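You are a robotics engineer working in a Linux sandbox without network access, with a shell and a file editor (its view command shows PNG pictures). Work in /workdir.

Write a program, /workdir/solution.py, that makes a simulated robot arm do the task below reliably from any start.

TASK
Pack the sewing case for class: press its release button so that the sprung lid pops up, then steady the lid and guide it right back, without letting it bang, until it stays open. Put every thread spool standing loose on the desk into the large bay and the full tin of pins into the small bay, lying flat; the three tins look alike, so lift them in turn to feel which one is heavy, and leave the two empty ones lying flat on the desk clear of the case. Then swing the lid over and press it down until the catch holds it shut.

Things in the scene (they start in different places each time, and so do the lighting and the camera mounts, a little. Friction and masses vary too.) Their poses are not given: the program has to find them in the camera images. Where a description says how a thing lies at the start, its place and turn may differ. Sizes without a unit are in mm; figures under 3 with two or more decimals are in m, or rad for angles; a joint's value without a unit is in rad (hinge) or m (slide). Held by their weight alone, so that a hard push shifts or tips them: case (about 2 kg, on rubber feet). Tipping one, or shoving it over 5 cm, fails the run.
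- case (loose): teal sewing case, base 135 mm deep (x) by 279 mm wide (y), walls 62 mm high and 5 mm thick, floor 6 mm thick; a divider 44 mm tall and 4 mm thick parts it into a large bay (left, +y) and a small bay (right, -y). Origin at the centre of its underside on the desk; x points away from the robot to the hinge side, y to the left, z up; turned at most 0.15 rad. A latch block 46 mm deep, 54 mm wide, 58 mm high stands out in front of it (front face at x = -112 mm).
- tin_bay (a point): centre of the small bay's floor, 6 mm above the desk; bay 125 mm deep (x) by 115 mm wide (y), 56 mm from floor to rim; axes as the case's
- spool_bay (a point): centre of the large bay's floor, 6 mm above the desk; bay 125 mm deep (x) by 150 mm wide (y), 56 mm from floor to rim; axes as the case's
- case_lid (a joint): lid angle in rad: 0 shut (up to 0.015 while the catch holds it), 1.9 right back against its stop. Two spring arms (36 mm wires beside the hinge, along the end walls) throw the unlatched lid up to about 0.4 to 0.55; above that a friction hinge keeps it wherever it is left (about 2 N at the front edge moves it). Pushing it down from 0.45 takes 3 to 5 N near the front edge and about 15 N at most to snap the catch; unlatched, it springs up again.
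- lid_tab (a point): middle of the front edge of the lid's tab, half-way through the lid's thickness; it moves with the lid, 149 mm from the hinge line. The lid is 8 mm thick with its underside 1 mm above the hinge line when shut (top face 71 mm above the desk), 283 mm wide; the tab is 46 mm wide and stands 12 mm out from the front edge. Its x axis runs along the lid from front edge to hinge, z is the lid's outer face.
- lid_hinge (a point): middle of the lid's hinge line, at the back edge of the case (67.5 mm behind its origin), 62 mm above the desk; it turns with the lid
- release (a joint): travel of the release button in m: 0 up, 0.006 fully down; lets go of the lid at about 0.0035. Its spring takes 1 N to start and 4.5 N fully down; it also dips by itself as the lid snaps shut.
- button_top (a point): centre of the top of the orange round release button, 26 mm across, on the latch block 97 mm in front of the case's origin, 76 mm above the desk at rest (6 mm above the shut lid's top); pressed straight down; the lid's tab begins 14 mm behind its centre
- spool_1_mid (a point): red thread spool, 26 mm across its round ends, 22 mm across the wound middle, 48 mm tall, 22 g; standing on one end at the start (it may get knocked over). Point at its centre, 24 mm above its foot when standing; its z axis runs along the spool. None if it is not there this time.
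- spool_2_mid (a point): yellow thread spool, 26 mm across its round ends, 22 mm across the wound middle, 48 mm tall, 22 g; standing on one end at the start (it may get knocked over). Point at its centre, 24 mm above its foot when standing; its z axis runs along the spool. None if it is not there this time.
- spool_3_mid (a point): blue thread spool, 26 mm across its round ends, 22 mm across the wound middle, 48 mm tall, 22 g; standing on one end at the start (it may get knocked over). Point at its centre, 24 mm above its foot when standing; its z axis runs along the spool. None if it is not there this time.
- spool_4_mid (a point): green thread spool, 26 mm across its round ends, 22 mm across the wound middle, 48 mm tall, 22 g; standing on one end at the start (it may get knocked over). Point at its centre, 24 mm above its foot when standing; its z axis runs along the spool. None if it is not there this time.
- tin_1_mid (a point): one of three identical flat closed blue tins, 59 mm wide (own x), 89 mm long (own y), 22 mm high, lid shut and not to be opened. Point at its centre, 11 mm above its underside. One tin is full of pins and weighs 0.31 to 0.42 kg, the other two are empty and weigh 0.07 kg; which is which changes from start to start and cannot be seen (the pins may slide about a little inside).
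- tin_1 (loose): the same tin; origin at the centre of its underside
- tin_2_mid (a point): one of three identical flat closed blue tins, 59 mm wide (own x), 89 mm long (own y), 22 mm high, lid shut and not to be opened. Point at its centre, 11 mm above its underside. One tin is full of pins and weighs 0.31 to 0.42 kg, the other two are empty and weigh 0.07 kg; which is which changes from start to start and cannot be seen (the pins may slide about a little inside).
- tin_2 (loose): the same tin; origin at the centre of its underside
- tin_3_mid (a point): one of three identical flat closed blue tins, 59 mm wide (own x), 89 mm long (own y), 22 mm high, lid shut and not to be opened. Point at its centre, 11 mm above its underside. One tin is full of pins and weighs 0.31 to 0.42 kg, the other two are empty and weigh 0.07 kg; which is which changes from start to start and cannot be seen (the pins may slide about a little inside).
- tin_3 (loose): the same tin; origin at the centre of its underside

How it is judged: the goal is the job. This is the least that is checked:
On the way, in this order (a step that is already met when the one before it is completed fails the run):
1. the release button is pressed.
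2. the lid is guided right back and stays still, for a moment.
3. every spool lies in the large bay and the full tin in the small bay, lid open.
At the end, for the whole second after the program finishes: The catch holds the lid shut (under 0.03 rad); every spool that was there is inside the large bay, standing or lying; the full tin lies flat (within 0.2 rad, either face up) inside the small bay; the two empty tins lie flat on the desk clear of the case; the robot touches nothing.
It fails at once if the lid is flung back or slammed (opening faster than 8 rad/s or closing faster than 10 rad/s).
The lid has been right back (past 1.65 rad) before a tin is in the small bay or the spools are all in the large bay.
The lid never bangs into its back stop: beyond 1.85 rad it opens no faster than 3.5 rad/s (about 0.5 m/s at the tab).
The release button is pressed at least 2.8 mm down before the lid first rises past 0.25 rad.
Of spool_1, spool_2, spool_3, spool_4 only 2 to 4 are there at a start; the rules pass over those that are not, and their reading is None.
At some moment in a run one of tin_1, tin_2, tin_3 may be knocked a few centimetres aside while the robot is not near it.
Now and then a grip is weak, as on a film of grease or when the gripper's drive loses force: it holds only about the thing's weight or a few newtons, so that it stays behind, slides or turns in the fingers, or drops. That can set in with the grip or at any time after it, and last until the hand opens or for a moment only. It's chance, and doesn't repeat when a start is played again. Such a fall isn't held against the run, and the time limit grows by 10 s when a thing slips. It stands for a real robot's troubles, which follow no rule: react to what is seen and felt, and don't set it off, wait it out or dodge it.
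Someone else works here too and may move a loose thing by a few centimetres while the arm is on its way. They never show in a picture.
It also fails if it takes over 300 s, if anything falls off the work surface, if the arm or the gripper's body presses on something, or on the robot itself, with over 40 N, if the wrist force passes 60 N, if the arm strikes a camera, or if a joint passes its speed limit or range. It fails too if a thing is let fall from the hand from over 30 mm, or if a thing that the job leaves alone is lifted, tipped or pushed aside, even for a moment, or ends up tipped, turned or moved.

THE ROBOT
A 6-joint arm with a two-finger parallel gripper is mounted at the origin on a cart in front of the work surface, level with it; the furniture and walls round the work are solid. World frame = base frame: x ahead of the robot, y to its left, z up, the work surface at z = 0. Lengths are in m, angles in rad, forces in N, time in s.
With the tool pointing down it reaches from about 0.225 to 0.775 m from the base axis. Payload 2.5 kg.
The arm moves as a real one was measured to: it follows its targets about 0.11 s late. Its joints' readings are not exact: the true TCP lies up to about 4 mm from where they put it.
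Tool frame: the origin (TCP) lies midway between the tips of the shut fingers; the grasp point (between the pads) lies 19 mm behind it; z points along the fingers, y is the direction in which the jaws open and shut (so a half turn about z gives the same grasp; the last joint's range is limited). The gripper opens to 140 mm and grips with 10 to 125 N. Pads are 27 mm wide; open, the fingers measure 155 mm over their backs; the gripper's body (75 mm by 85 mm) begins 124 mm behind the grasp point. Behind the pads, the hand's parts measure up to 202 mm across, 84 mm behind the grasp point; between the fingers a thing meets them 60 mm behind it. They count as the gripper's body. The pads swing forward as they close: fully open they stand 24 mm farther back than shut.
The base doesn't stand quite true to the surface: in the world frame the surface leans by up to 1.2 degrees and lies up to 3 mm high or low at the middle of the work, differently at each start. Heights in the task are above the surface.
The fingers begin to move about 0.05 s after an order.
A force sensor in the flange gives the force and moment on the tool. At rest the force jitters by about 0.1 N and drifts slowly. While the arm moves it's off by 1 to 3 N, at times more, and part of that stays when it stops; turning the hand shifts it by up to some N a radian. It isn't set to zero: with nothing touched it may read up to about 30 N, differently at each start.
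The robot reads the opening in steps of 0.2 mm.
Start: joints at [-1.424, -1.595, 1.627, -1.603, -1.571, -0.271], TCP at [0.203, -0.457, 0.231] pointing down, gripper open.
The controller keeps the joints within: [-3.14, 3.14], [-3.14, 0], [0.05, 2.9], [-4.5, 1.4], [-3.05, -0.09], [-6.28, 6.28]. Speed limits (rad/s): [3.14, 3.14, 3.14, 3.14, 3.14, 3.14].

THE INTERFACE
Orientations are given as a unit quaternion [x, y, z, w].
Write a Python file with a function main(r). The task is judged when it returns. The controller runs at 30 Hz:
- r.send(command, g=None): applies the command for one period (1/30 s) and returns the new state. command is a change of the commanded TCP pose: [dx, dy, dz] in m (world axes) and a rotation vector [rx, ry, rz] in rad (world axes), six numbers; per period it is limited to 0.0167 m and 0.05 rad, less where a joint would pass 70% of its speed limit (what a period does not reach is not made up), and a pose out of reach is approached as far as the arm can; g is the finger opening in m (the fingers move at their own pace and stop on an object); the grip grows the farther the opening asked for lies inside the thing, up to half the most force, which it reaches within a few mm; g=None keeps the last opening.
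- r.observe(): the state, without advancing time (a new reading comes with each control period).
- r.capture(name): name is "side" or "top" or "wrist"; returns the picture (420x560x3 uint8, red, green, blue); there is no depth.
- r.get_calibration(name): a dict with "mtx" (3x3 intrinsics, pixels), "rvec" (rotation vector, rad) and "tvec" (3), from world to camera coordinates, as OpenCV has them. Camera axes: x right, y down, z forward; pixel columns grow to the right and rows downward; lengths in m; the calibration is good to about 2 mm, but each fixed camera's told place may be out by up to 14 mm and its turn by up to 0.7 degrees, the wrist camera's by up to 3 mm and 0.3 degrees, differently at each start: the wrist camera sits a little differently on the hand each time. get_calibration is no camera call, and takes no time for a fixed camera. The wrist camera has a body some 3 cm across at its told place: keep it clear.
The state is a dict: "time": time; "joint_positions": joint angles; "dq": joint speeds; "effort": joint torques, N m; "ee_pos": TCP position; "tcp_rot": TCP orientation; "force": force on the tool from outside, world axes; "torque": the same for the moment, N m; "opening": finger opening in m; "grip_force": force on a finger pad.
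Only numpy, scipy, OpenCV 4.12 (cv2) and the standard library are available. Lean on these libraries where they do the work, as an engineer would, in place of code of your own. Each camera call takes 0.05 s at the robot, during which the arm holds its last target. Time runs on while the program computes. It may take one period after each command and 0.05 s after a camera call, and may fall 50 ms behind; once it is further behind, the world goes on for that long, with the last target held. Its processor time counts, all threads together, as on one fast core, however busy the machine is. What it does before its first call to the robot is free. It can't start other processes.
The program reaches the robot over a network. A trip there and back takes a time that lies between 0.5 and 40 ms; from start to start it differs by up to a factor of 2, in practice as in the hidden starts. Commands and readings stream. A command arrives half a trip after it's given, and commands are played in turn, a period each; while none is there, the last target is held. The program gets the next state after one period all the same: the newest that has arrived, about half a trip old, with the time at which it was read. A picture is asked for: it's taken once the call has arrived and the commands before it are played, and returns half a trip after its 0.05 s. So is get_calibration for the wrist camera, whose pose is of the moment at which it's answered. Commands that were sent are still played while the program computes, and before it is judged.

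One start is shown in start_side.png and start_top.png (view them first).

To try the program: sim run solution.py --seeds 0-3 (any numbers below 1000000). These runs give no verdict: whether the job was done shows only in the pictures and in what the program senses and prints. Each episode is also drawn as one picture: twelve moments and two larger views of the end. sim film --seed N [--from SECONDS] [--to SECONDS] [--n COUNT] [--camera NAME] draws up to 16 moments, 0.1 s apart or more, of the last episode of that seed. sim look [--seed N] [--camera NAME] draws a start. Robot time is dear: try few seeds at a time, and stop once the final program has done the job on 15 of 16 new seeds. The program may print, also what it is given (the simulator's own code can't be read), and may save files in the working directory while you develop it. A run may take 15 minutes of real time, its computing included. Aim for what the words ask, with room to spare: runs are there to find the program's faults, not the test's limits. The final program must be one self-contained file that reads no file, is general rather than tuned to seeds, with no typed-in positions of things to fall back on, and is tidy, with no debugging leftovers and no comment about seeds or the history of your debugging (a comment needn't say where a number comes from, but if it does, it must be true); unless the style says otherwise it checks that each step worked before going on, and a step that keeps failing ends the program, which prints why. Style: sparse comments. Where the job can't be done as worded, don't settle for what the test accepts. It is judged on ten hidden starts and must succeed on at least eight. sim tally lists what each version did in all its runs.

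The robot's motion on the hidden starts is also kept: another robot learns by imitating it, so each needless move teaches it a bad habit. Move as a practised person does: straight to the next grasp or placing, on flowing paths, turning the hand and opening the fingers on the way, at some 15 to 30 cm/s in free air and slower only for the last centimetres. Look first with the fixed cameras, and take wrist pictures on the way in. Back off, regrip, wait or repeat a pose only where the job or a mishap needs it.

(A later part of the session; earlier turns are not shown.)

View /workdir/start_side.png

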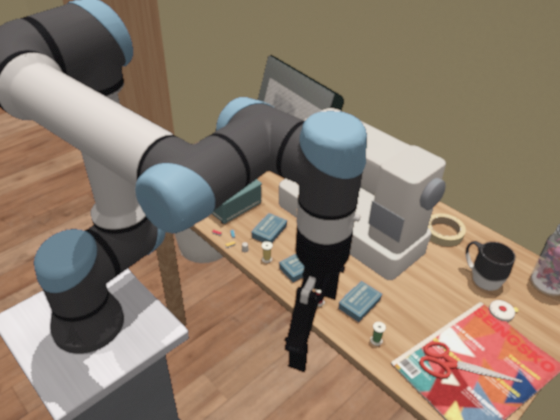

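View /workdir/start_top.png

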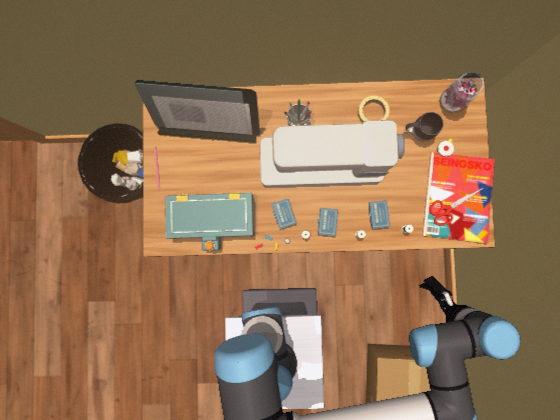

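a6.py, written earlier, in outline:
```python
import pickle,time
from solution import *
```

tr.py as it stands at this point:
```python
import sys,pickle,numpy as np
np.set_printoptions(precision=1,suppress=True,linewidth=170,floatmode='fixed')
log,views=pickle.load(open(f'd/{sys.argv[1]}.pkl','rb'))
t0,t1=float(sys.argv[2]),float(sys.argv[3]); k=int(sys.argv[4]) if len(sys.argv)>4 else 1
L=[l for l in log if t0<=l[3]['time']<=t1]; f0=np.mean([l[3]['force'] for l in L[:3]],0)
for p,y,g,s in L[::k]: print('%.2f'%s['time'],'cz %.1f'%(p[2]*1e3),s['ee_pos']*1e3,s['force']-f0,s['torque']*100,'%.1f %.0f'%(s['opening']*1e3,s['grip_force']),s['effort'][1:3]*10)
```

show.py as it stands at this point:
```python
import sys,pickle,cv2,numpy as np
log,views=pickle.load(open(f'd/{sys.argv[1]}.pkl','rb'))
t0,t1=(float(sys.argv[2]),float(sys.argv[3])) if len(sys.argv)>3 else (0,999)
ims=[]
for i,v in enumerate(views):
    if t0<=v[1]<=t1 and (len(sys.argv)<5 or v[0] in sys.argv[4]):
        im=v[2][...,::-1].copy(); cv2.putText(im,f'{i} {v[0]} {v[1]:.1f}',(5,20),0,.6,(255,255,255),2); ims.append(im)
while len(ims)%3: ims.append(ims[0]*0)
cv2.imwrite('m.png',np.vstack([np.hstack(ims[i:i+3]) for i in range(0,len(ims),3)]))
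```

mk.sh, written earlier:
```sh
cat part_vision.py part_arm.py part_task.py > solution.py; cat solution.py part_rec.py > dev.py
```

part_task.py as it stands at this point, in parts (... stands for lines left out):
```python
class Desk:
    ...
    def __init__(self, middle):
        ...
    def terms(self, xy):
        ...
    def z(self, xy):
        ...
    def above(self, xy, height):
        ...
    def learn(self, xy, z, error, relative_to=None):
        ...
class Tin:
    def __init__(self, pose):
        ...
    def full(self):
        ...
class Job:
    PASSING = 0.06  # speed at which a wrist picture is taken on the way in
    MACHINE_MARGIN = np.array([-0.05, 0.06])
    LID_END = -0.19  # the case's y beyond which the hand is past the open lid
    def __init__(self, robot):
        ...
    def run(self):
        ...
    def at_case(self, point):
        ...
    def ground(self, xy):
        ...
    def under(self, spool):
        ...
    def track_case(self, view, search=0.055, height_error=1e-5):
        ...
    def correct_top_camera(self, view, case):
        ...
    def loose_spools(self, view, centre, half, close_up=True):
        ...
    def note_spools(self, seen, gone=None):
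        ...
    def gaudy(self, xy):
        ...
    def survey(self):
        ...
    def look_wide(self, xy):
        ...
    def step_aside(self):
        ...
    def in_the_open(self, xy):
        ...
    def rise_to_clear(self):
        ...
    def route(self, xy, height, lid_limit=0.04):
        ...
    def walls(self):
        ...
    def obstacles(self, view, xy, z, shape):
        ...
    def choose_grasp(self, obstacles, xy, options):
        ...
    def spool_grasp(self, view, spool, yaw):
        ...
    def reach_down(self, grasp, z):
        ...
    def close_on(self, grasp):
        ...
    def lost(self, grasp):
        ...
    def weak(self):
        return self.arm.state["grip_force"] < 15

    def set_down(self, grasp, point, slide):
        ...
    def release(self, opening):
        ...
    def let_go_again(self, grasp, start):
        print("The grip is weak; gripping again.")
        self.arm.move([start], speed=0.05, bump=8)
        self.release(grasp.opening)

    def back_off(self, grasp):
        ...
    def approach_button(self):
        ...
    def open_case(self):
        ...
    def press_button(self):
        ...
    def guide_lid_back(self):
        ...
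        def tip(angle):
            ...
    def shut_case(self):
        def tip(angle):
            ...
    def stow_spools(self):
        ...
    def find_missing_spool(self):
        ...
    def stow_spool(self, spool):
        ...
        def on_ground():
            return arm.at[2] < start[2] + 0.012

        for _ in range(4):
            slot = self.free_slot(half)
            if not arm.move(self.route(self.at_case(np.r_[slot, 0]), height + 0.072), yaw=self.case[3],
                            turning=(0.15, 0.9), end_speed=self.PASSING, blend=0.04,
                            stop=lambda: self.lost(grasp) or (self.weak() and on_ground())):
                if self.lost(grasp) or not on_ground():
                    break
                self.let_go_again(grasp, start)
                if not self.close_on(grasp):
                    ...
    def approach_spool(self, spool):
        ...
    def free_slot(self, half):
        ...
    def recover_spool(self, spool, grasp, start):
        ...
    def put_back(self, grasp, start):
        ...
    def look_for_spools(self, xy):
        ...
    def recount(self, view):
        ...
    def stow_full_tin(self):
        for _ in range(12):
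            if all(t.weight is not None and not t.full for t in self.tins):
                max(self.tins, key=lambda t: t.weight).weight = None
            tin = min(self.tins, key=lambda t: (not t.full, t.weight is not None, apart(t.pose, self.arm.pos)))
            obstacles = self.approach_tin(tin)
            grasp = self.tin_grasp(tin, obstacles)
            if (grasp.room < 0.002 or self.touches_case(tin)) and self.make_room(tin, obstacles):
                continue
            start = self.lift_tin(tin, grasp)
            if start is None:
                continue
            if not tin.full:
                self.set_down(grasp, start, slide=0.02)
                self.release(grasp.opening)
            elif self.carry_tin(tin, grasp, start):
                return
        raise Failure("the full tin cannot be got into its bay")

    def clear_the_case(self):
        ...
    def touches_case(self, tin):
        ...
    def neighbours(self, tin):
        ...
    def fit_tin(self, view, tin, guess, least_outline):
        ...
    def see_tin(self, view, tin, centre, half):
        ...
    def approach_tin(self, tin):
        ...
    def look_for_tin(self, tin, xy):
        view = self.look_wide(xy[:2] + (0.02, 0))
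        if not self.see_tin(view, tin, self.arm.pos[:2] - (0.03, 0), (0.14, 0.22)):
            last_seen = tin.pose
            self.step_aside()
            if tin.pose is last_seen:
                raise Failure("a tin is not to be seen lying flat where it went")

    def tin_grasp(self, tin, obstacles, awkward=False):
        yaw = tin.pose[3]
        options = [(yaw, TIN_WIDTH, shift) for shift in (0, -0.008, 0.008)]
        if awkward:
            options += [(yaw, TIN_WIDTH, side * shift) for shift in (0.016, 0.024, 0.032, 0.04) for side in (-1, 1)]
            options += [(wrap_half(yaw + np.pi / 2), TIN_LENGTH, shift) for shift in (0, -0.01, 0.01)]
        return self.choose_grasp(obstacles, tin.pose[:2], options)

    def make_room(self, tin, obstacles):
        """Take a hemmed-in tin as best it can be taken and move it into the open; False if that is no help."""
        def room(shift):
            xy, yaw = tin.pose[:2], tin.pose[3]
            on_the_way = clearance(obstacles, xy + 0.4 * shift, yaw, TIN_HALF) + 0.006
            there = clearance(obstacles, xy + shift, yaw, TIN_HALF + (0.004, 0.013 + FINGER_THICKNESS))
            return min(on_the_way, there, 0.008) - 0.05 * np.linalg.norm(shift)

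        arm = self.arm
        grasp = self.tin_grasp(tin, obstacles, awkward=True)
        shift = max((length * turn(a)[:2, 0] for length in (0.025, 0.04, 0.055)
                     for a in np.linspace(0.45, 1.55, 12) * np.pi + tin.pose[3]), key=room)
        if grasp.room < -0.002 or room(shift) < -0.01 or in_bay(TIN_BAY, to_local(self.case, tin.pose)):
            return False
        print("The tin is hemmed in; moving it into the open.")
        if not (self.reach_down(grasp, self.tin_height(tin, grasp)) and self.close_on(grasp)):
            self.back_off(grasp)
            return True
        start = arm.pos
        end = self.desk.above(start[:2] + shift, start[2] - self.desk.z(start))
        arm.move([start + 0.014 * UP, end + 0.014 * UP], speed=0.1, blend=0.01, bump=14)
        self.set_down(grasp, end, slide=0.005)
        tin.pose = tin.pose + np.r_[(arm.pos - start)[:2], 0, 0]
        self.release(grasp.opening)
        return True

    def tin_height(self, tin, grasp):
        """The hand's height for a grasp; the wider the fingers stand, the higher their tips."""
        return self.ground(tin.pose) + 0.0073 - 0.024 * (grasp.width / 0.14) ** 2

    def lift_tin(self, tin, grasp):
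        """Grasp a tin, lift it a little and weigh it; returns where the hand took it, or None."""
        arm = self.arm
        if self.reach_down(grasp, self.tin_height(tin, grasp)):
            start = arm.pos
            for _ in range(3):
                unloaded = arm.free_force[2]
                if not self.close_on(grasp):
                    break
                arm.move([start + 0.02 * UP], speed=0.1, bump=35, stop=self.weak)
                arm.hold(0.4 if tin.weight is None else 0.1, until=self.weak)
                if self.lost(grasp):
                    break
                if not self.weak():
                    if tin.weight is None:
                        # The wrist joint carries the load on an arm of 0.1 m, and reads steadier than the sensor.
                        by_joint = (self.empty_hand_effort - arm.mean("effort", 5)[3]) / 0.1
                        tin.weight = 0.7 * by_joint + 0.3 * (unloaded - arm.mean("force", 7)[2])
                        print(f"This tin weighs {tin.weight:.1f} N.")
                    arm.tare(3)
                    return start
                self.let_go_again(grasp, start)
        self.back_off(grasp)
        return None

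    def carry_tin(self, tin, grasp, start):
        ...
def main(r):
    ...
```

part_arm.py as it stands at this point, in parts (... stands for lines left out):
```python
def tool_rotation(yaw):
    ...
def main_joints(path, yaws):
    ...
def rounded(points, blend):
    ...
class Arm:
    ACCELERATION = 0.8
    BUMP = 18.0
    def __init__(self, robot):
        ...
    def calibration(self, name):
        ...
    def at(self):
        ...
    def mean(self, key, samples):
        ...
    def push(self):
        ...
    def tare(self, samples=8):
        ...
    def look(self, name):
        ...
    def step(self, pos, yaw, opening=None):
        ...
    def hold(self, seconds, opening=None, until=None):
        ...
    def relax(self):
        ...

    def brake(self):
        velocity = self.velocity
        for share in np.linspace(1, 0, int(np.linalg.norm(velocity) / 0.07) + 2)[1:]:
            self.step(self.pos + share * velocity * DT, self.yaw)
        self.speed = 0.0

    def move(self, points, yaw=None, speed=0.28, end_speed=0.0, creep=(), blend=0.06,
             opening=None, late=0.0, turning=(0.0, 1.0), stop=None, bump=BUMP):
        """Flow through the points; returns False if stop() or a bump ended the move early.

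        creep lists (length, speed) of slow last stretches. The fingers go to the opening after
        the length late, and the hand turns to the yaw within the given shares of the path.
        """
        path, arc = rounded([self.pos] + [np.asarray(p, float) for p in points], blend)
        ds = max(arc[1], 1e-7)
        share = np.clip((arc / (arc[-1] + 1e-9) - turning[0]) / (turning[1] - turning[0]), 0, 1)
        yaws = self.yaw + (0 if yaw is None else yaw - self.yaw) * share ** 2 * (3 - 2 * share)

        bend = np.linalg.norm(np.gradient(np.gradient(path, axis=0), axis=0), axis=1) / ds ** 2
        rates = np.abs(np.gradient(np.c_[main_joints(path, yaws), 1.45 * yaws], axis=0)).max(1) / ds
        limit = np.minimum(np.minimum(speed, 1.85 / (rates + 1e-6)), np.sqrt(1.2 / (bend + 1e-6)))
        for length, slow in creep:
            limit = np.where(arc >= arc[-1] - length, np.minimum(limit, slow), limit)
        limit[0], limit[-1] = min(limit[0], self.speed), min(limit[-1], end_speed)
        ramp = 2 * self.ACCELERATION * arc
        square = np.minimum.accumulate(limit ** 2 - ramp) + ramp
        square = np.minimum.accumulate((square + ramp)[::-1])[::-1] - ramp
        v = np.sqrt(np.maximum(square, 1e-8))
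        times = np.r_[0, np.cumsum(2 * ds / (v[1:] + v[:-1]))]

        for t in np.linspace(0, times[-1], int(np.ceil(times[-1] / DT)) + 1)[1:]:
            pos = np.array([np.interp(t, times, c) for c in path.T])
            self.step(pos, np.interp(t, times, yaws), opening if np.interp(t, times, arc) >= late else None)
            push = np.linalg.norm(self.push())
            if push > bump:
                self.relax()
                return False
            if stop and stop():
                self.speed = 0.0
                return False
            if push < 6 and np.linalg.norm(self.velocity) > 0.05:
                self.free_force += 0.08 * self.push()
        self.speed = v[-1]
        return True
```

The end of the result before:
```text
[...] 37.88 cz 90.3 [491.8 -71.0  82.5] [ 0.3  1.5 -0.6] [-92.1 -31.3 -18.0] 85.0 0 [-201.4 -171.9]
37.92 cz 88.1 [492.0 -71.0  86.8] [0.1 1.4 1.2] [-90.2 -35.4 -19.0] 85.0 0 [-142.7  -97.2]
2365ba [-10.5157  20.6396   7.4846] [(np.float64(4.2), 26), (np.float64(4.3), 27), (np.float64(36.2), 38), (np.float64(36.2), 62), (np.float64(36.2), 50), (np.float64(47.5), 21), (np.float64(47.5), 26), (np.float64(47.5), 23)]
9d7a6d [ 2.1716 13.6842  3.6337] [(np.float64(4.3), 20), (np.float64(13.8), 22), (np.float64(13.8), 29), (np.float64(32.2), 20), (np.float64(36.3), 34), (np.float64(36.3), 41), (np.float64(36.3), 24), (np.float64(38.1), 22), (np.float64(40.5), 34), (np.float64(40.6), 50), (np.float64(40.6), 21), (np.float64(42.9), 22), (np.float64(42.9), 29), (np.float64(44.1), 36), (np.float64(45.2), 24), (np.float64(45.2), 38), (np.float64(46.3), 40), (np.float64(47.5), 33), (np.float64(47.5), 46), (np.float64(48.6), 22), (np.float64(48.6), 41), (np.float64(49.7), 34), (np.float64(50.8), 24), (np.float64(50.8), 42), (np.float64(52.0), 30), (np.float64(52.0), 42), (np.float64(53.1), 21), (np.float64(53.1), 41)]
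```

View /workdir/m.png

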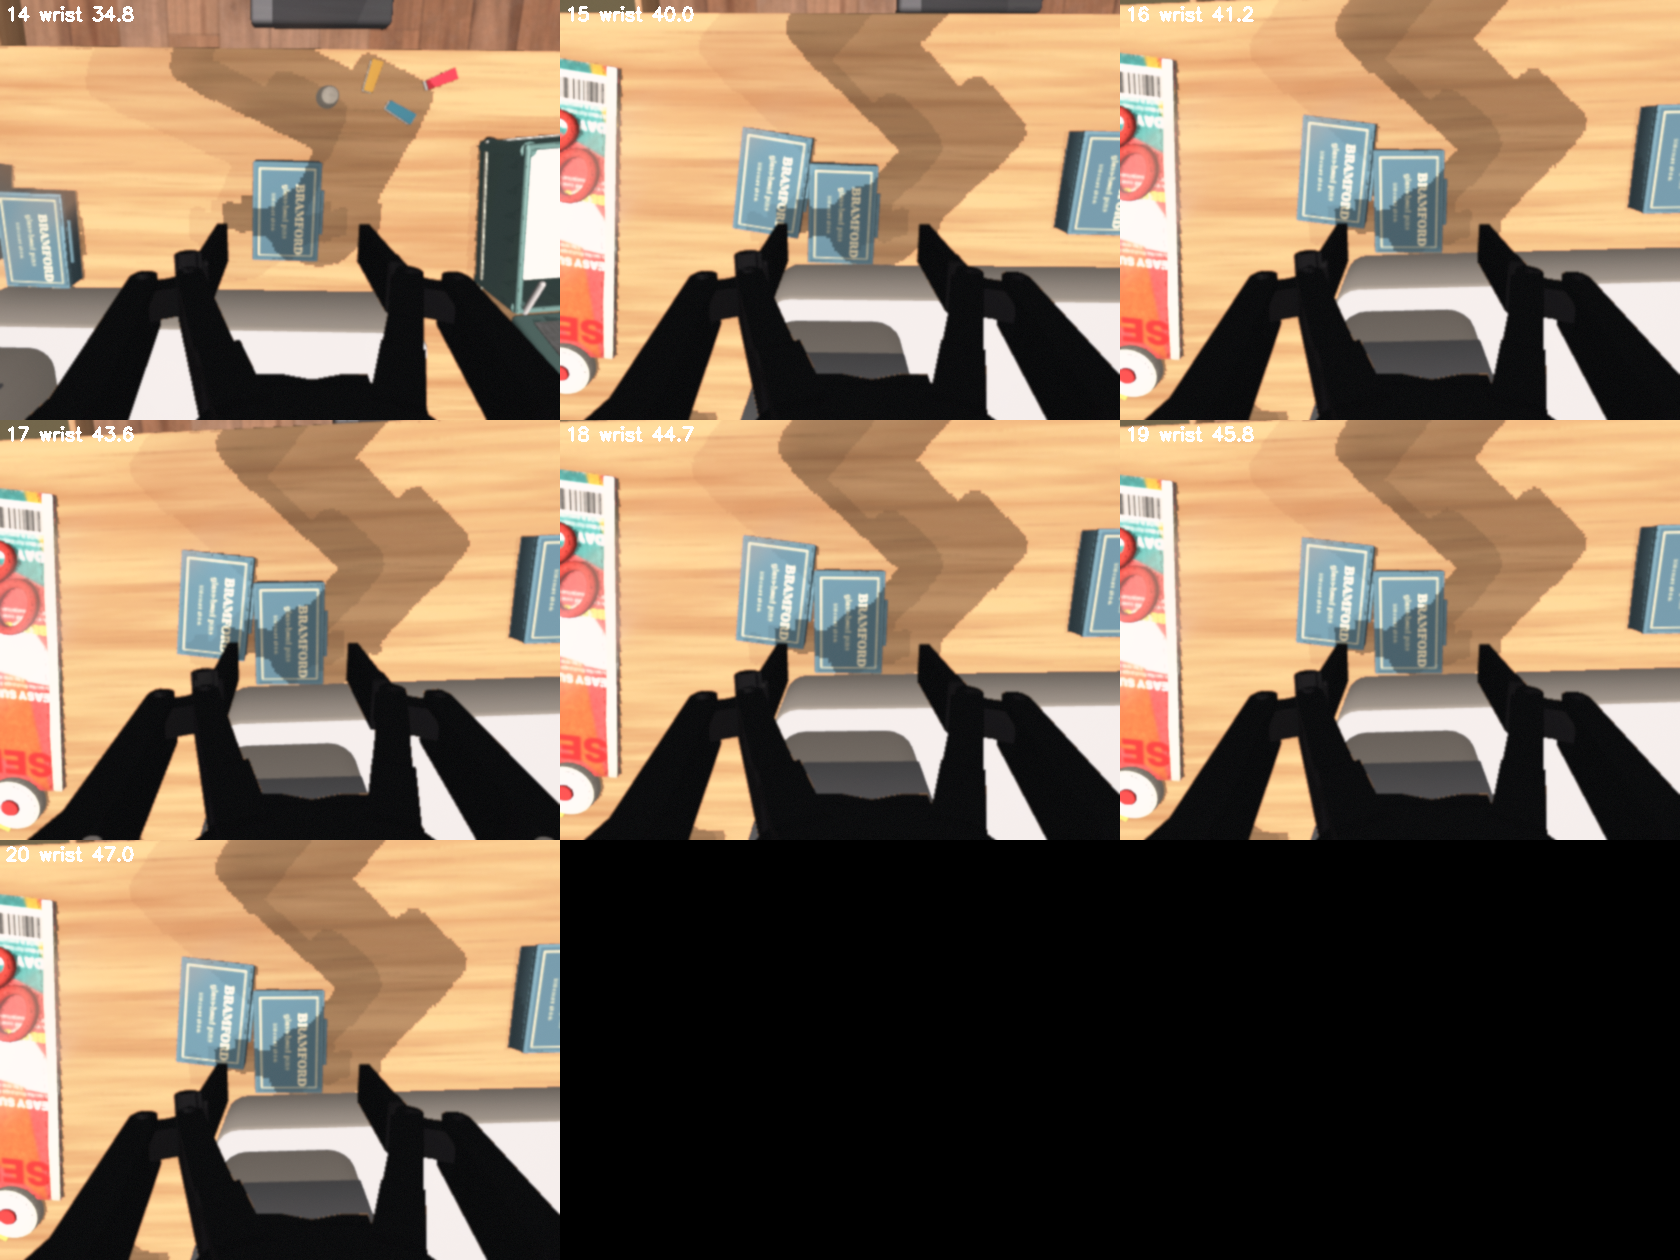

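```bash
cd /workdir; python3 - <<'E'
from a6 import *
import glob
for f in sorted(glob.glob('d/??????.pkl')):
    log,V=load(f[2:8]); g=np.array([l[3]['grip_force'] for l in log]); t=np.array([l[3]['time'] for l in log]); o=np.array([l[3]['opening'] for l in log])
    segs=np.split(np.arange(len(g)),np.where(np.diff(g>8))[0]+1)
    print(f[2:8],[(int(o[s[3]]*1e3),int(g[s[2:-2]].min()),int(np.median(g[s]))) for s in segs if len(s)>8 and g[s[0]]>8])
E
python3 tr.py 9d7a6d 35.7 36.6 1 | cut -c1-120
```

```text
09eb8e [(19, 60, 60), (19, 60, 60), (17, 62, 62)]
0e5587 []
0ed593 []
203592 [(19, 60, 60), (19, 10, 60), (19, 60, 60), (55, 62, 62), (55, 62, 62)]
2365ba [(20, 60, 60), (19, 60, 60), (20, 60, 60), (55, 15, 46), (55, 62, 62)]
464177 [(20, 59, 60), (20, 10, 10), (19, 60, 60), (20, 60, 60), (20, 60, 60), (55, 62, 62)]
4a8e00 [(20, 60, 60), (20, 60, 61), (20, 60, 60), (56, 63, 63), (56, 63, 63)]
5b05d6 [(20, 59, 60), (19, 60, 60)]
629142 [(19, 60, 60), (19, 60, 60), (19, 60, 60), (18, 61, 61), (17, 61, 61), (17, 62, 62), (19, 60, 60)]
7854f0 [(19, 60, 60), (19, 60, 60), (19, 60, 60)]
958193 [(19, 60, 60), (19, 59, 60), (19, 60, 60), (19, 60, 60), (19, 60, 60), (55, 62, 62)]
9d7a6d [(19, 60, 62), (19, 60, 60), (19, 46, 60), (55, 69, 69), (55, 62, 62)]
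bbd74b [(19, 60, 60), (19, 60, 60), (19, 60, 60), (55, 62, 62)]
d1c418 [(19, 60, 61), (19, 60, 60), (19, 60, 60), (20, 60, 60), (55, 62, 62)]
d73697 [(19, 60, 60), (18, 61, 61), (19, 60, 60), (55, 62, 63), (56, 62, 62), (55, 62, 62)]
e0386e [(19, 60, 60), (17, 62, 62), (19, 60, 60), (19, 60, 60), (55, 62, 62), (55, 62, 62)]
f187fa [(19, 60, 62), (19, 60, 60), (19, 60, 60), (56, 62, 62)]
f6c953 [(19, 60, 60), (19, 60, 60), (19, 60, 61), (55, 62, 62), (55, 62, 62), (56, 63, 63)]
35.70 cz 1.3 [498.8 -89.5   1.4] [-0.5 -0.2 -1.6] [36.7 40.7 -1.5] 58.7 5 [-280.3 -194.1]
35.73 cz 1.3 [499.4 -89.6   1.9] [0.5 0.2 0.8] [ 8.6 31.2  1.0] 56.2 64 [-234.3 -149.9]
35.77 cz 1.3 [499.4 -89.6   1.9] [ 0.0 -0.0  0.9] [-1.9 40.9  1.0] 56.2 63 [-241.0 -162.7]
35.80 cz 1.3 [499.4 -89.6   1.9] [0.3 0.1 0.5] [-3.5 45.9  1.4] 56.2 63 [-235.9 -163.4]
35.83 cz 2.0 [499.4 -89.6   1.9] [ 0.0 -0.0 -0.1] [-3.6 42.3  1.5] 56.2 63 [-240.7 -166.3]
35.87 cz 3.0 [499.3 -89.6   1.9] [ 1.5 -0.6 -5.6] [-33.4 -14.8  -0.7] 56.0 63 [-273.6 -183.4]
35.90 cz 5.1 [499.1 -89.5   2.1] [ 0.8 -0.8 -7.9] [-32.7   0.6  -0.9] 56.0 63 [-299.3 -205.8]
35.93 cz 8.1 [498.9 -89.5   2.7] [ 0.9 -0.7 -9.7] [-37.5  15.6   2.1] 57.4 32 [-318.7 -222.9]
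35.97 cz 11.3 [498.7 -89.4   3.9] [ 1.1 -1.1 -9.7] [-38.4  13.6   1.0] 58.5 12 [-323.0 -227.6]
36.00 cz 11.3 [498.6 -89.4   5.9] [ 0.5 -0.6 -8.5] [-37.3  13.6   0.6] 58.7 5 [-291.2 -207.3]
36.03 cz 10.6 [498.8 -89.4   8.0] [ 1.0 -0.8 -8.3] [-36.7  10.9   0.8] 55.4 70 [-239.3 -171.6]
36.07 cz 9.6 [499.0 -89.5   9.4] [ 0.7 -0.8 -8.0] [-38.3   9.8   2.2] 55.4 70 [-226.2 -162.4]
36.10 cz 8.0 [499.1 -89.5  10.0] [ 0.5 -0.5 -8.8] [-39.7   9.6  -1.3] 55.4 70 [-234.2 -169.3]
36.13 cz 6.3 [499.1 -89.6   9.7] [ 0.4 -0.5 -9.1] [-35.7   9.3  -0.1] 55.4 70 [-242.1 -175.8]
36.17 cz 4.7 [499.1 -89.5   8.9] [ 0.8  0.1 -8.6] [-38.8  12.3   1.4] 55.4 70 [-255.1 -184.4]
36.20 cz 3.0 [499.0 -89.5   7.6] [ 0.9 -0.8 -8.2] [-39.2  10.6  -0.1] 55.4 70 [-265.7 -190.9]
36.23 cz 2.0 [499.0 -89.5   6.2] [ 1.1 -0.7 -8.5] [-36.3  11.0   0.1] 55.4 70 [-276.6 -197.2]
36.27 cz 1.3 [498.9 -89.5   4.7] [-7.7  1.1 24.6] [117.5 246.4   8.1] 55.6 73 [-268.8 -187.7]
36.30 cz 5.0 [499.8 -89.8   4.5] [-3.8  0.2 32.3] [129.0 195.6   7.6] 55.6 73 [-120.9  -77.9]
36.33 cz 5.0 [500.3 -89.9   4.8] [-0.8 -0.1 15.5] [57.2 93.1  4.2] 55.6 72 [-178.8 -118.4]
36.37 cz 5.0 [499.9 -89.8   5.0] [ 0.7 -1.0 -9.1] [-33.5  23.2   1.4] 58.0 24 [-269.3 -187.3]
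36.40 cz 5.0 [499.2 -89.6   4.8] [ 0.7 -0.2 -8.1] [-37.0  14.7   0.4] 65.5 0 [-279.4 -203.2]
36.43 cz 5.0 [499.0 -89.5   4.8] [ 1.0 -0.7 -8.0] [-37.9  13.8  -0.9] 73.8 0 [-274.9 -195.5]
36.47 cz 5.0 [499.0 -89.5   4.9] [ 0.4 -0.8 -7.9] [-36.6  12.1  -0.4] 82.1 0 [-274.1 -193.3]
36.50 cz 5.0 [499.0 -89.5   5.0] [ 0.8 -0.7 -8.1] [-36.6  10.7   1.1] 84.8 0 [-274.4 -193.2]
36.53 cz 5.0 [499.0 -89.5   5.0] [ 1.0 -0.6 -8.2] [-39.9  10.8   0.1] 85.0 0 [-275.5 -194.1]
36.57 cz 5.0 [498.9 -89.5   5.0] [ 0.8 -0.9 -7.7] [-37.5  10.8   1.7] 82.6 0 [-275.3 -194.0]
36.60 cz 5.0 [498.9 -89.5   5.0] [ 0.9 -0.7 -8.2] [-38.0  11.1   0.4] 75.1 0 [-276.4 -195.0]
```

```bash
cd /workdir; python3 - <<'E'
s=open('part_task.py').read()
def rep(a,b):
    global s
    assert s.count(a)==1,a
    s=s.replace(a,b)
rep('state["grip_force"] < 15','state["grip_force"] < 30')
rep('''        print("The grip is weak; gripping again.")
        self.arm.move([start], speed=0.05, bump=8)
        self.release(grasp.opening)
''','''        """Undo a lift with a weak grip; returns whether the fingers are still round the thing."""
        arm = self.arm
        print("The grip is weak; gripping again.")
        arm.hold(0.15, until=lambda: self.lost(grasp))
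        if not self.lost(grasp):
            arm.move([start], speed=0.02, bump=8, stop=lambda: self.lost(grasp))
        if self.lost(grasp):
            return False
        self.release(grasp.opening)
        arm.move([start], speed=0.03, bump=8)
        return True
''')
rep('''                self.let_go_again(grasp, start)
                if not self.close_on(grasp):
''','''                if not (self.let_go_again(grasp, start) and self.close_on(grasp)):
''')
rep('''                self.let_go_again(grasp, start)
        self.back_off''','''                if not self.let_go_again(grasp, start):
                    break
        self.back_off''')
a=s.index("    def tin_grasp"); b=s.index("    def lift_tin")
s=s[:a]+'''    def make_room(self, tin, obstacles):
        """Slide a hemmed-in tin into the open under the fingertips; returns False if there is nowhere better."""
        xy, yaw = tin.pose[:2], tin.pose[3]

        def room(shift):
            on_the_way = clearance(obstacles, xy + 0.4 * shift, yaw, TIN_HALF) + 0.01
            there = clearance(obstacles, xy + shift, yaw, TIN_HALF + (0.004, 0.013 + FINGER_THICKNESS))
            return min(on_the_way, there, 0.008) - 0.05 * np.linalg.norm(shift)

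        angles = yaw + np.linspace(0.45, 1.55, 12) * np.pi
        shift = max((length * turn(a)[:2, 0] for length in (0.025, 0.04, 0.055) for a in angles), key=room)
        if room(shift) < -0.012 or in_bay(TIN_BAY, to_local(self.case, xy)):
            return False
        print("The tin is hemmed in; sliding it into the open.")
        arm = self.arm
        top = self.desk.above(xy, TIN_HEIGHT)
        arm.move([top + 0.03 * UP, top + 0.008 * UP], yaw=yaw, speed=0.12, end_speed=0.015, blend=0.01,
                 opening=0.022, bump=8)
        if not arm.move([top - 0.008 * UP], speed=0.015, stop=lambda: arm.push()[2] > 2):
            arm.drag(shift, 12)
            tin.pose = np.r_[arm.pos[:2], tin.pose[2:]]
        return True

'''+s[b:]
rep("self.tin_height(tin, grasp)","self.ground(tin.pose) + 0.003")
rep("            grasp = self.tin_grasp(tin, obstacles)\n","""            options = [(tin.pose[3], TIN_WIDTH, shift) for shift in (0, -0.008, 0.008)]
            grasp = self.choose_grasp(obstacles, tin.pose[:2], options)
""")
open('part_task.py','w').write(s)
s=open('part_arm.py').read()
rep('''    def move(self''','''    def drag(self, shift, force):
        """Move level by the shift while pressing down with the force."""
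        start = self.pos[:2]
        for t in np.linspace(0, 1, int(np.linalg.norm(shift) / 0.04 / DT)):
            z = self.pos[2] + 1.2e-5 * (self.push()[2] - force)
            self.step(np.r_[start + t * t * (3 - 2 * t) * shift, z], self.yaw)
            if np.hypot(*self.push()[:2]) > 1.5 * force:
                break
        self.hold(0.1)

    def move(self''')
open('part_arm.py','w').write(s)
E
sh mk.sh; sim run dev.py --seeds 201 2>&1 | tail -50
```

```text
seed 201: ran (58.87 s, 0.23 s of it while the program computed)
  peaks (forces smoothed over 0.04 s; joint_speed as a share of its limit): {'wrist_N': 24.11, 'joint_speed': 0.58}; upsets: ['tin_2 knocked at 11.5 s']
  printed:
    key 2f00a5
      3.2 case moved 9.0
    The lid stands at 1.89 rad.
      lid 1.8902564102564103 [ 0.4885  0.2277 -0.001   0.0903] [ 0.0008 -0.0005  0.0023]
      13.8 set_down early 7.5 True
      22.5 set_down early 1.2 True
      32.1 set_down early -0.5 True
    All 3 spools are in the large bay.
    This tin weighs 0.5 N.
      37.3 set_down early 0.7 True
    The tin is hemmed in; sliding it into the open.
      39.3-41.4 make_room -> True
    This tin weighs 0.6 N.
      44.7 set_down early 0.7 True
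    This tin weighs 3.3 N.
      51.9 set_down early 2.7 True
      52.7-52.7 see_tin -> False
      lid 0.0 [ 0.4897  0.2267 -0.001   0.0927] [-0.0024  0.003   0.0134]
    The case is packed and shut.
    grip fell at []
seed 201 drawn, picture: /workdir/pics/film_34_201.png
1 run
```

View /workdir/pics/film_34_201.png

```bash
cd /workdir; python3 tr.py 2f00a5 39.3 41.8 3 | cut -c1-80; python3 tr.py 2f00a5 13.2 14.3 1 | cut -c1-110; python3 show.py 2f00a5 0 60 wrist
```

View /workdir/m.png

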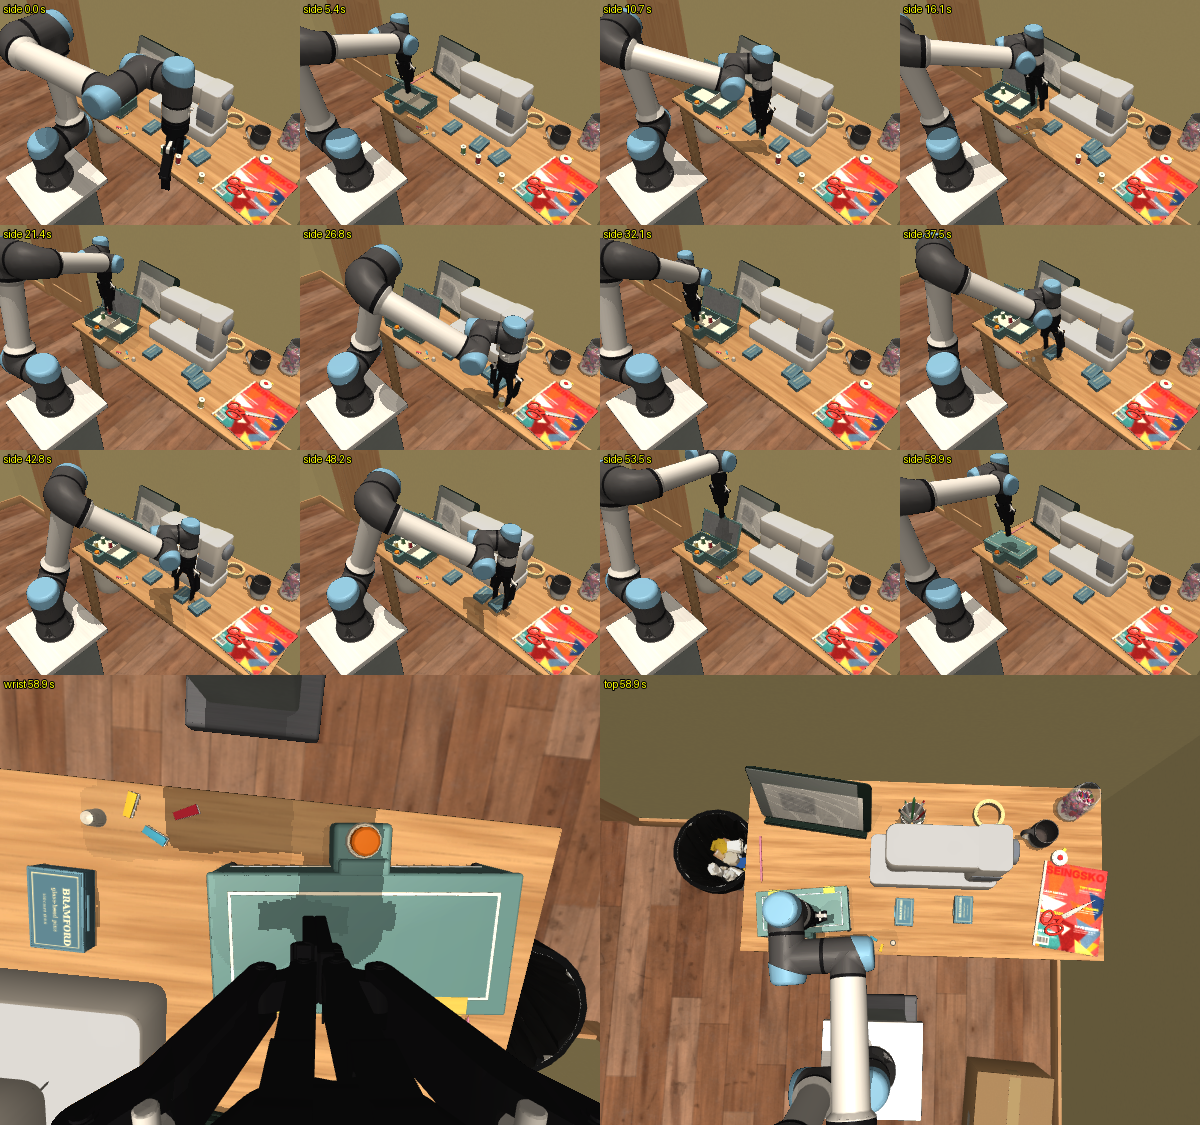

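```text
39.32 cz 77.9 [ 527.2 -313.5   82.3] [ 0.2 -0.1 -1.1] [-47.8  13.0  -1.2] 85.0 0
39.42 cz 67.3 [ 527.7 -314.7   76.9] [-0.0  0.3  1.8] [-40.4  11.2  -1.1] 66.8 0
39.52 cz 56.0 [ 528.0 -315.2   67.3] [-0.1  0.4  0.5] [-38.4   8.9  -1.1] 41.8 0
39.62 cz 44.7 [ 528.3 -315.5   56.1] [ 1.6 -0.2  0.2] [-37.6  12.3  -1.1] 22.3 0
39.72 cz 33.4 [ 528.5 -315.8   44.8] [0.4 0.5 0.7] [-39.9   9.3  -0.2] 22.0 0 [-
39.82 cz 26.1 [ 528.5 -315.8   34.0] [ 1.1  0.6 -0.2] [-40.0  11.9   0.3] 22.0 0
39.92 cz 24.2 [ 528.4 -315.7   26.9] [ 0.2  0.1 -0.7] [-39.1  12.6   0.5] 22.0 0
40.02 cz 22.7 [ 528.4 -315.8   24.3] [ 0.1 -0.1  0.1] [-37.4  11.2  -1.1] 22.0 0
40.12 cz 21.2 [ 528.5 -315.8   22.7] [-0.0  0.1 -0.3] [-38.6  11.1   0.4] 22.0 0
40.22 cz 19.8 [ 528.5 -315.8   21.3] [ 0.4 -0.1 -0.5] [-36.3  11.4   1.0] 22.0 0
40.32 cz 18.3 [ 528.7 -315.9   20.1] [-1.6  1.6 11.7] [20.8 61.2  2.3] 22.0 6 [-
40.42 cz 18.5 [ 529.2 -316.3   20.0] [-2.2  2.6 19.8] [ 68.4 102.1  -1.5] 22.0 1
40.52 cz 18.7 [ 529.1 -315.9   20.0] [ 1.8 -2.3 12.7] [-92.1 -32.0  -6.4] 22.0 6
40.62 cz 18.7 [ 527.9 -313.7   20.0] [ 1.1 -2.2 12.1] [-95.2 -27.9  -0.0] 22.0 6
40.72 cz 18.7 [ 526.2 -309.9   20.0] [ 1.4 -2.7 11.7] [-92.9 -25.0  -1.7] 22.0 6
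40.82 cz 18.6 [ 524.0 -305.0   20.0] [ 0.9 -2.5 11.5] [-93.0 -26.3  -1.0] 22.0 6
40.92 cz 18.6 [ 521.5 -299.6   20.0] [ 1.4 -1.9 12.8] [-94.7 -25.6  -1.4] 22.0 6
41.02 cz 18.7 [ 519.0 -294.1   20.0] [ 1.5 -2.2 13.0] [-95.3 -25.3   0.2] 22.0 6
41.12 cz 18.7 [ 516.7 -289.0   20.0] [ 1.1 -2.7 12.9] [-93.5 -26.2  -1.8] 22.0 6
41.22 cz 18.7 [ 514.7 -284.7   20.0] [ 0.6 -3.2 12.9] [-88.8 -24.9  -1.1] 22.0 6
41.32 cz 18.7 [ 513.4 -281.9   20.1] [ 0.7 -2.1 12.2] [-89.8 -24.4  -0.7] 22.0 6
41.42 cz 18.7 [ 512.9 -280.7   20.1] [ 1.1 -2.6 12.1] [-90.8 -28.5  -0.1] 22.0 6
41.52 cz 22.6 [ 512.6 -280.2   20.3] [ 0.7 -0.9  4.1] [-59.1 -14.8  -1.6] 22.0 2
41.62 cz 34.3 [ 511.6 -279.3   23.6] [-0.1  0.4 -1.4] [-37.6  12.2  -0.4] 22.0 0
41.72 cz 53.7 [ 511.6 -279.3   35.1] [ 0.2  0.1 -1.0] [-38.8  12.5   0.0] 22.0 0
13.20 cz 62.4 [507.1 319.0  76.6] [-0.2 -0.1 -0.3] [-36.5   8.9   0.5] 19.4 62 [-351.6 -221.5]
13.23 cz 58.9 [507.1 319.0  71.8] [-0.0 -0.4 -0.2] [-36.7   8.2   2.1] 19.4 62 [-364.7 -230.9]
13.27 cz 56.3 [507.0 318.9  67.3] [0.2 0.5 0.5] [-39.1   9.7   3.9] 19.4 62 [-379.6 -241.4]
13.30 cz 54.5 [506.9 318.9  63.3] [-0.1  0.6  0.0] [-38.3   9.3   2.9] 19.4 62 [-390.3 -248.1]
13.33 cz 53.3 [506.8 318.9  60.0] [ 0.2 -0.6 -0.4] [-36.8   8.3   3.2] 19.4 62 [-394.6 -249.2]
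13.37 cz 52.2 [506.8 318.8  57.3] [-0.2  0.7  0.3] [-39.9   8.8   2.6] 19.4 62 [-393.9 -244.9]
13.40 cz 51.0 [506.8 318.8  55.3] [0.4 1.0 0.1] [-40.2  11.0   3.7] 19.4 62 [-383.6 -234.6]
13.43 cz 49.9 [506.8 318.9  53.7] [-0.2 -0.1  0.7] [-38.9  10.2   3.2] 19.4 62 [-374.0 -225.5]
13.47 cz 48.7 [506.9 318.9  52.4] [ 0.1 -0.0  1.1] [-37.5   8.8   2.7] 19.4 62 [-368.1 -218.3]
13.50 cz 47.6 [506.9 318.9  51.1] [ 0.3 -0.0  1.1] [-38.6   9.6   2.4] 19.4 62 [-364.8 -217.8]
13.53 cz 46.4 [506.9 318.9  49.9] [0.0 0.1 0.4] [-36.5  10.0   2.2] 19.4 62 [-364.5 -216.6]
13.57 cz 45.3 [506.9 318.9  48.8] [-0.1  0.7  1.2] [-35.9   8.6   3.8] 19.4 62 [-363.9 -215.1]
13.60 cz 44.2 [506.9 318.9  47.6] [-0.0  0.1  0.9] [-35.8  10.8   1.8] 19.4 62 [-363.6 -214.4]
13.63 cz 43.0 [507.0 318.9  46.5] [-0.4 -0.4  1.2] [-37.7   8.4   1.6] 19.4 62 [-363.7 -213.7]
13.67 cz 41.9 [507.0 318.9  45.3] [-0.4 -0.2  1.2] [-36.4   9.1   1.9] 19.4 62 [-363.8 -213.5]
13.70 cz 40.7 [507.0 318.9  44.2] [-0.1 -0.2  0.4] [-38.7   9.9   1.5] 19.4 62 [-364.2 -213.1]
13.73 cz 39.7 [507.0 318.9  43.0] [-0.1  0.2  0.6] [-37.5   9.0   2.0] 19.4 62 [-364.8 -213.2]
13.77 cz 38.8 [507.0 318.9  41.9] [-2.4 -1.1  9.6] [-78.2  50.4   2.5] 19.4 63 [-365.3 -212.7]
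13.80 cz 42.2 [507.5 318.9  41.5] [-2.9 -2.3 22.8] [-134.6   96.0    2.0] 19.4 64 [-258.8 -149.7]
13.83 cz 42.2 [507.7 319.0  41.6] [-2.2 -1.4 14.6] [-101.5   71.5    2.7] 19.4 63 [-296.5 -174.1]
13.87 cz 42.2 [507.5 319.0  41.9] [0.0 0.5 0.1] [-35.8  13.5   2.7] 22.0 18 [-352.9 -203.7]
13.90 cz 42.2 [507.1 319.0  41.9] [-0.1 -0.1  0.3] [-37.7  12.8   3.1] 29.3 0 [-366.0 -214.5]
13.93 cz 42.2 [507.0 318.9  42.0] [-0.3 -0.1  0.5] [-37.6  10.4   1.0] 37.6 0 [-362.3 -210.2]
13.97 cz 42.2 [507.0 318.9  42.1] [-0.1  0.2  1.0] [-37.9   8.4   3.2] 39.8 0 [-361.3 -209.4]
14.10 cz 42.9 [507.0 318.9  42.2] [-0.3  0.4  0.8] [-38.3   9.8   3.8] 40.0 0 [-366.9 -214.7]
14.13 cz 44.0 [506.9 318.9  42.3] [-0.2  0.4  0.6] [-38.3   9.7   3.5] 40.0 0 [-377.0 -222.9]
14.17 cz 46.2 [506.9 318.9  42.6] [ 0.5  0.1 -0.1] [-34.8  10.1   4.2] 40.0 0 [-385.5 -230.5]
14.20 cz 49.3 [506.8 318.9  43.4] [ 0.0  0.1 -0.7] [-37.0  10.3   4.2] 40.0 0 [-397.1 -240.5]
14.23 cz 53.3 [506.8 318.8  44.9] [-0.2 -0.8 -0.3] [-37.1  10.5   4.1] 40.0 0 [-403.5 -247.2]
14.27 cz 58.1 [506.7 318.8  47.1] [ 0.2 -0.3 -0.6] [-37.5   9.9   3.1] 40.0 0 [-405.6 -251.0]
14.30 cz 63.9 [506.7 318.8  50.1] [ 0.1  0.1 -0.2] [-38.8   9.9   3.4] 40.0 0 [-405.3 -253.7]
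```

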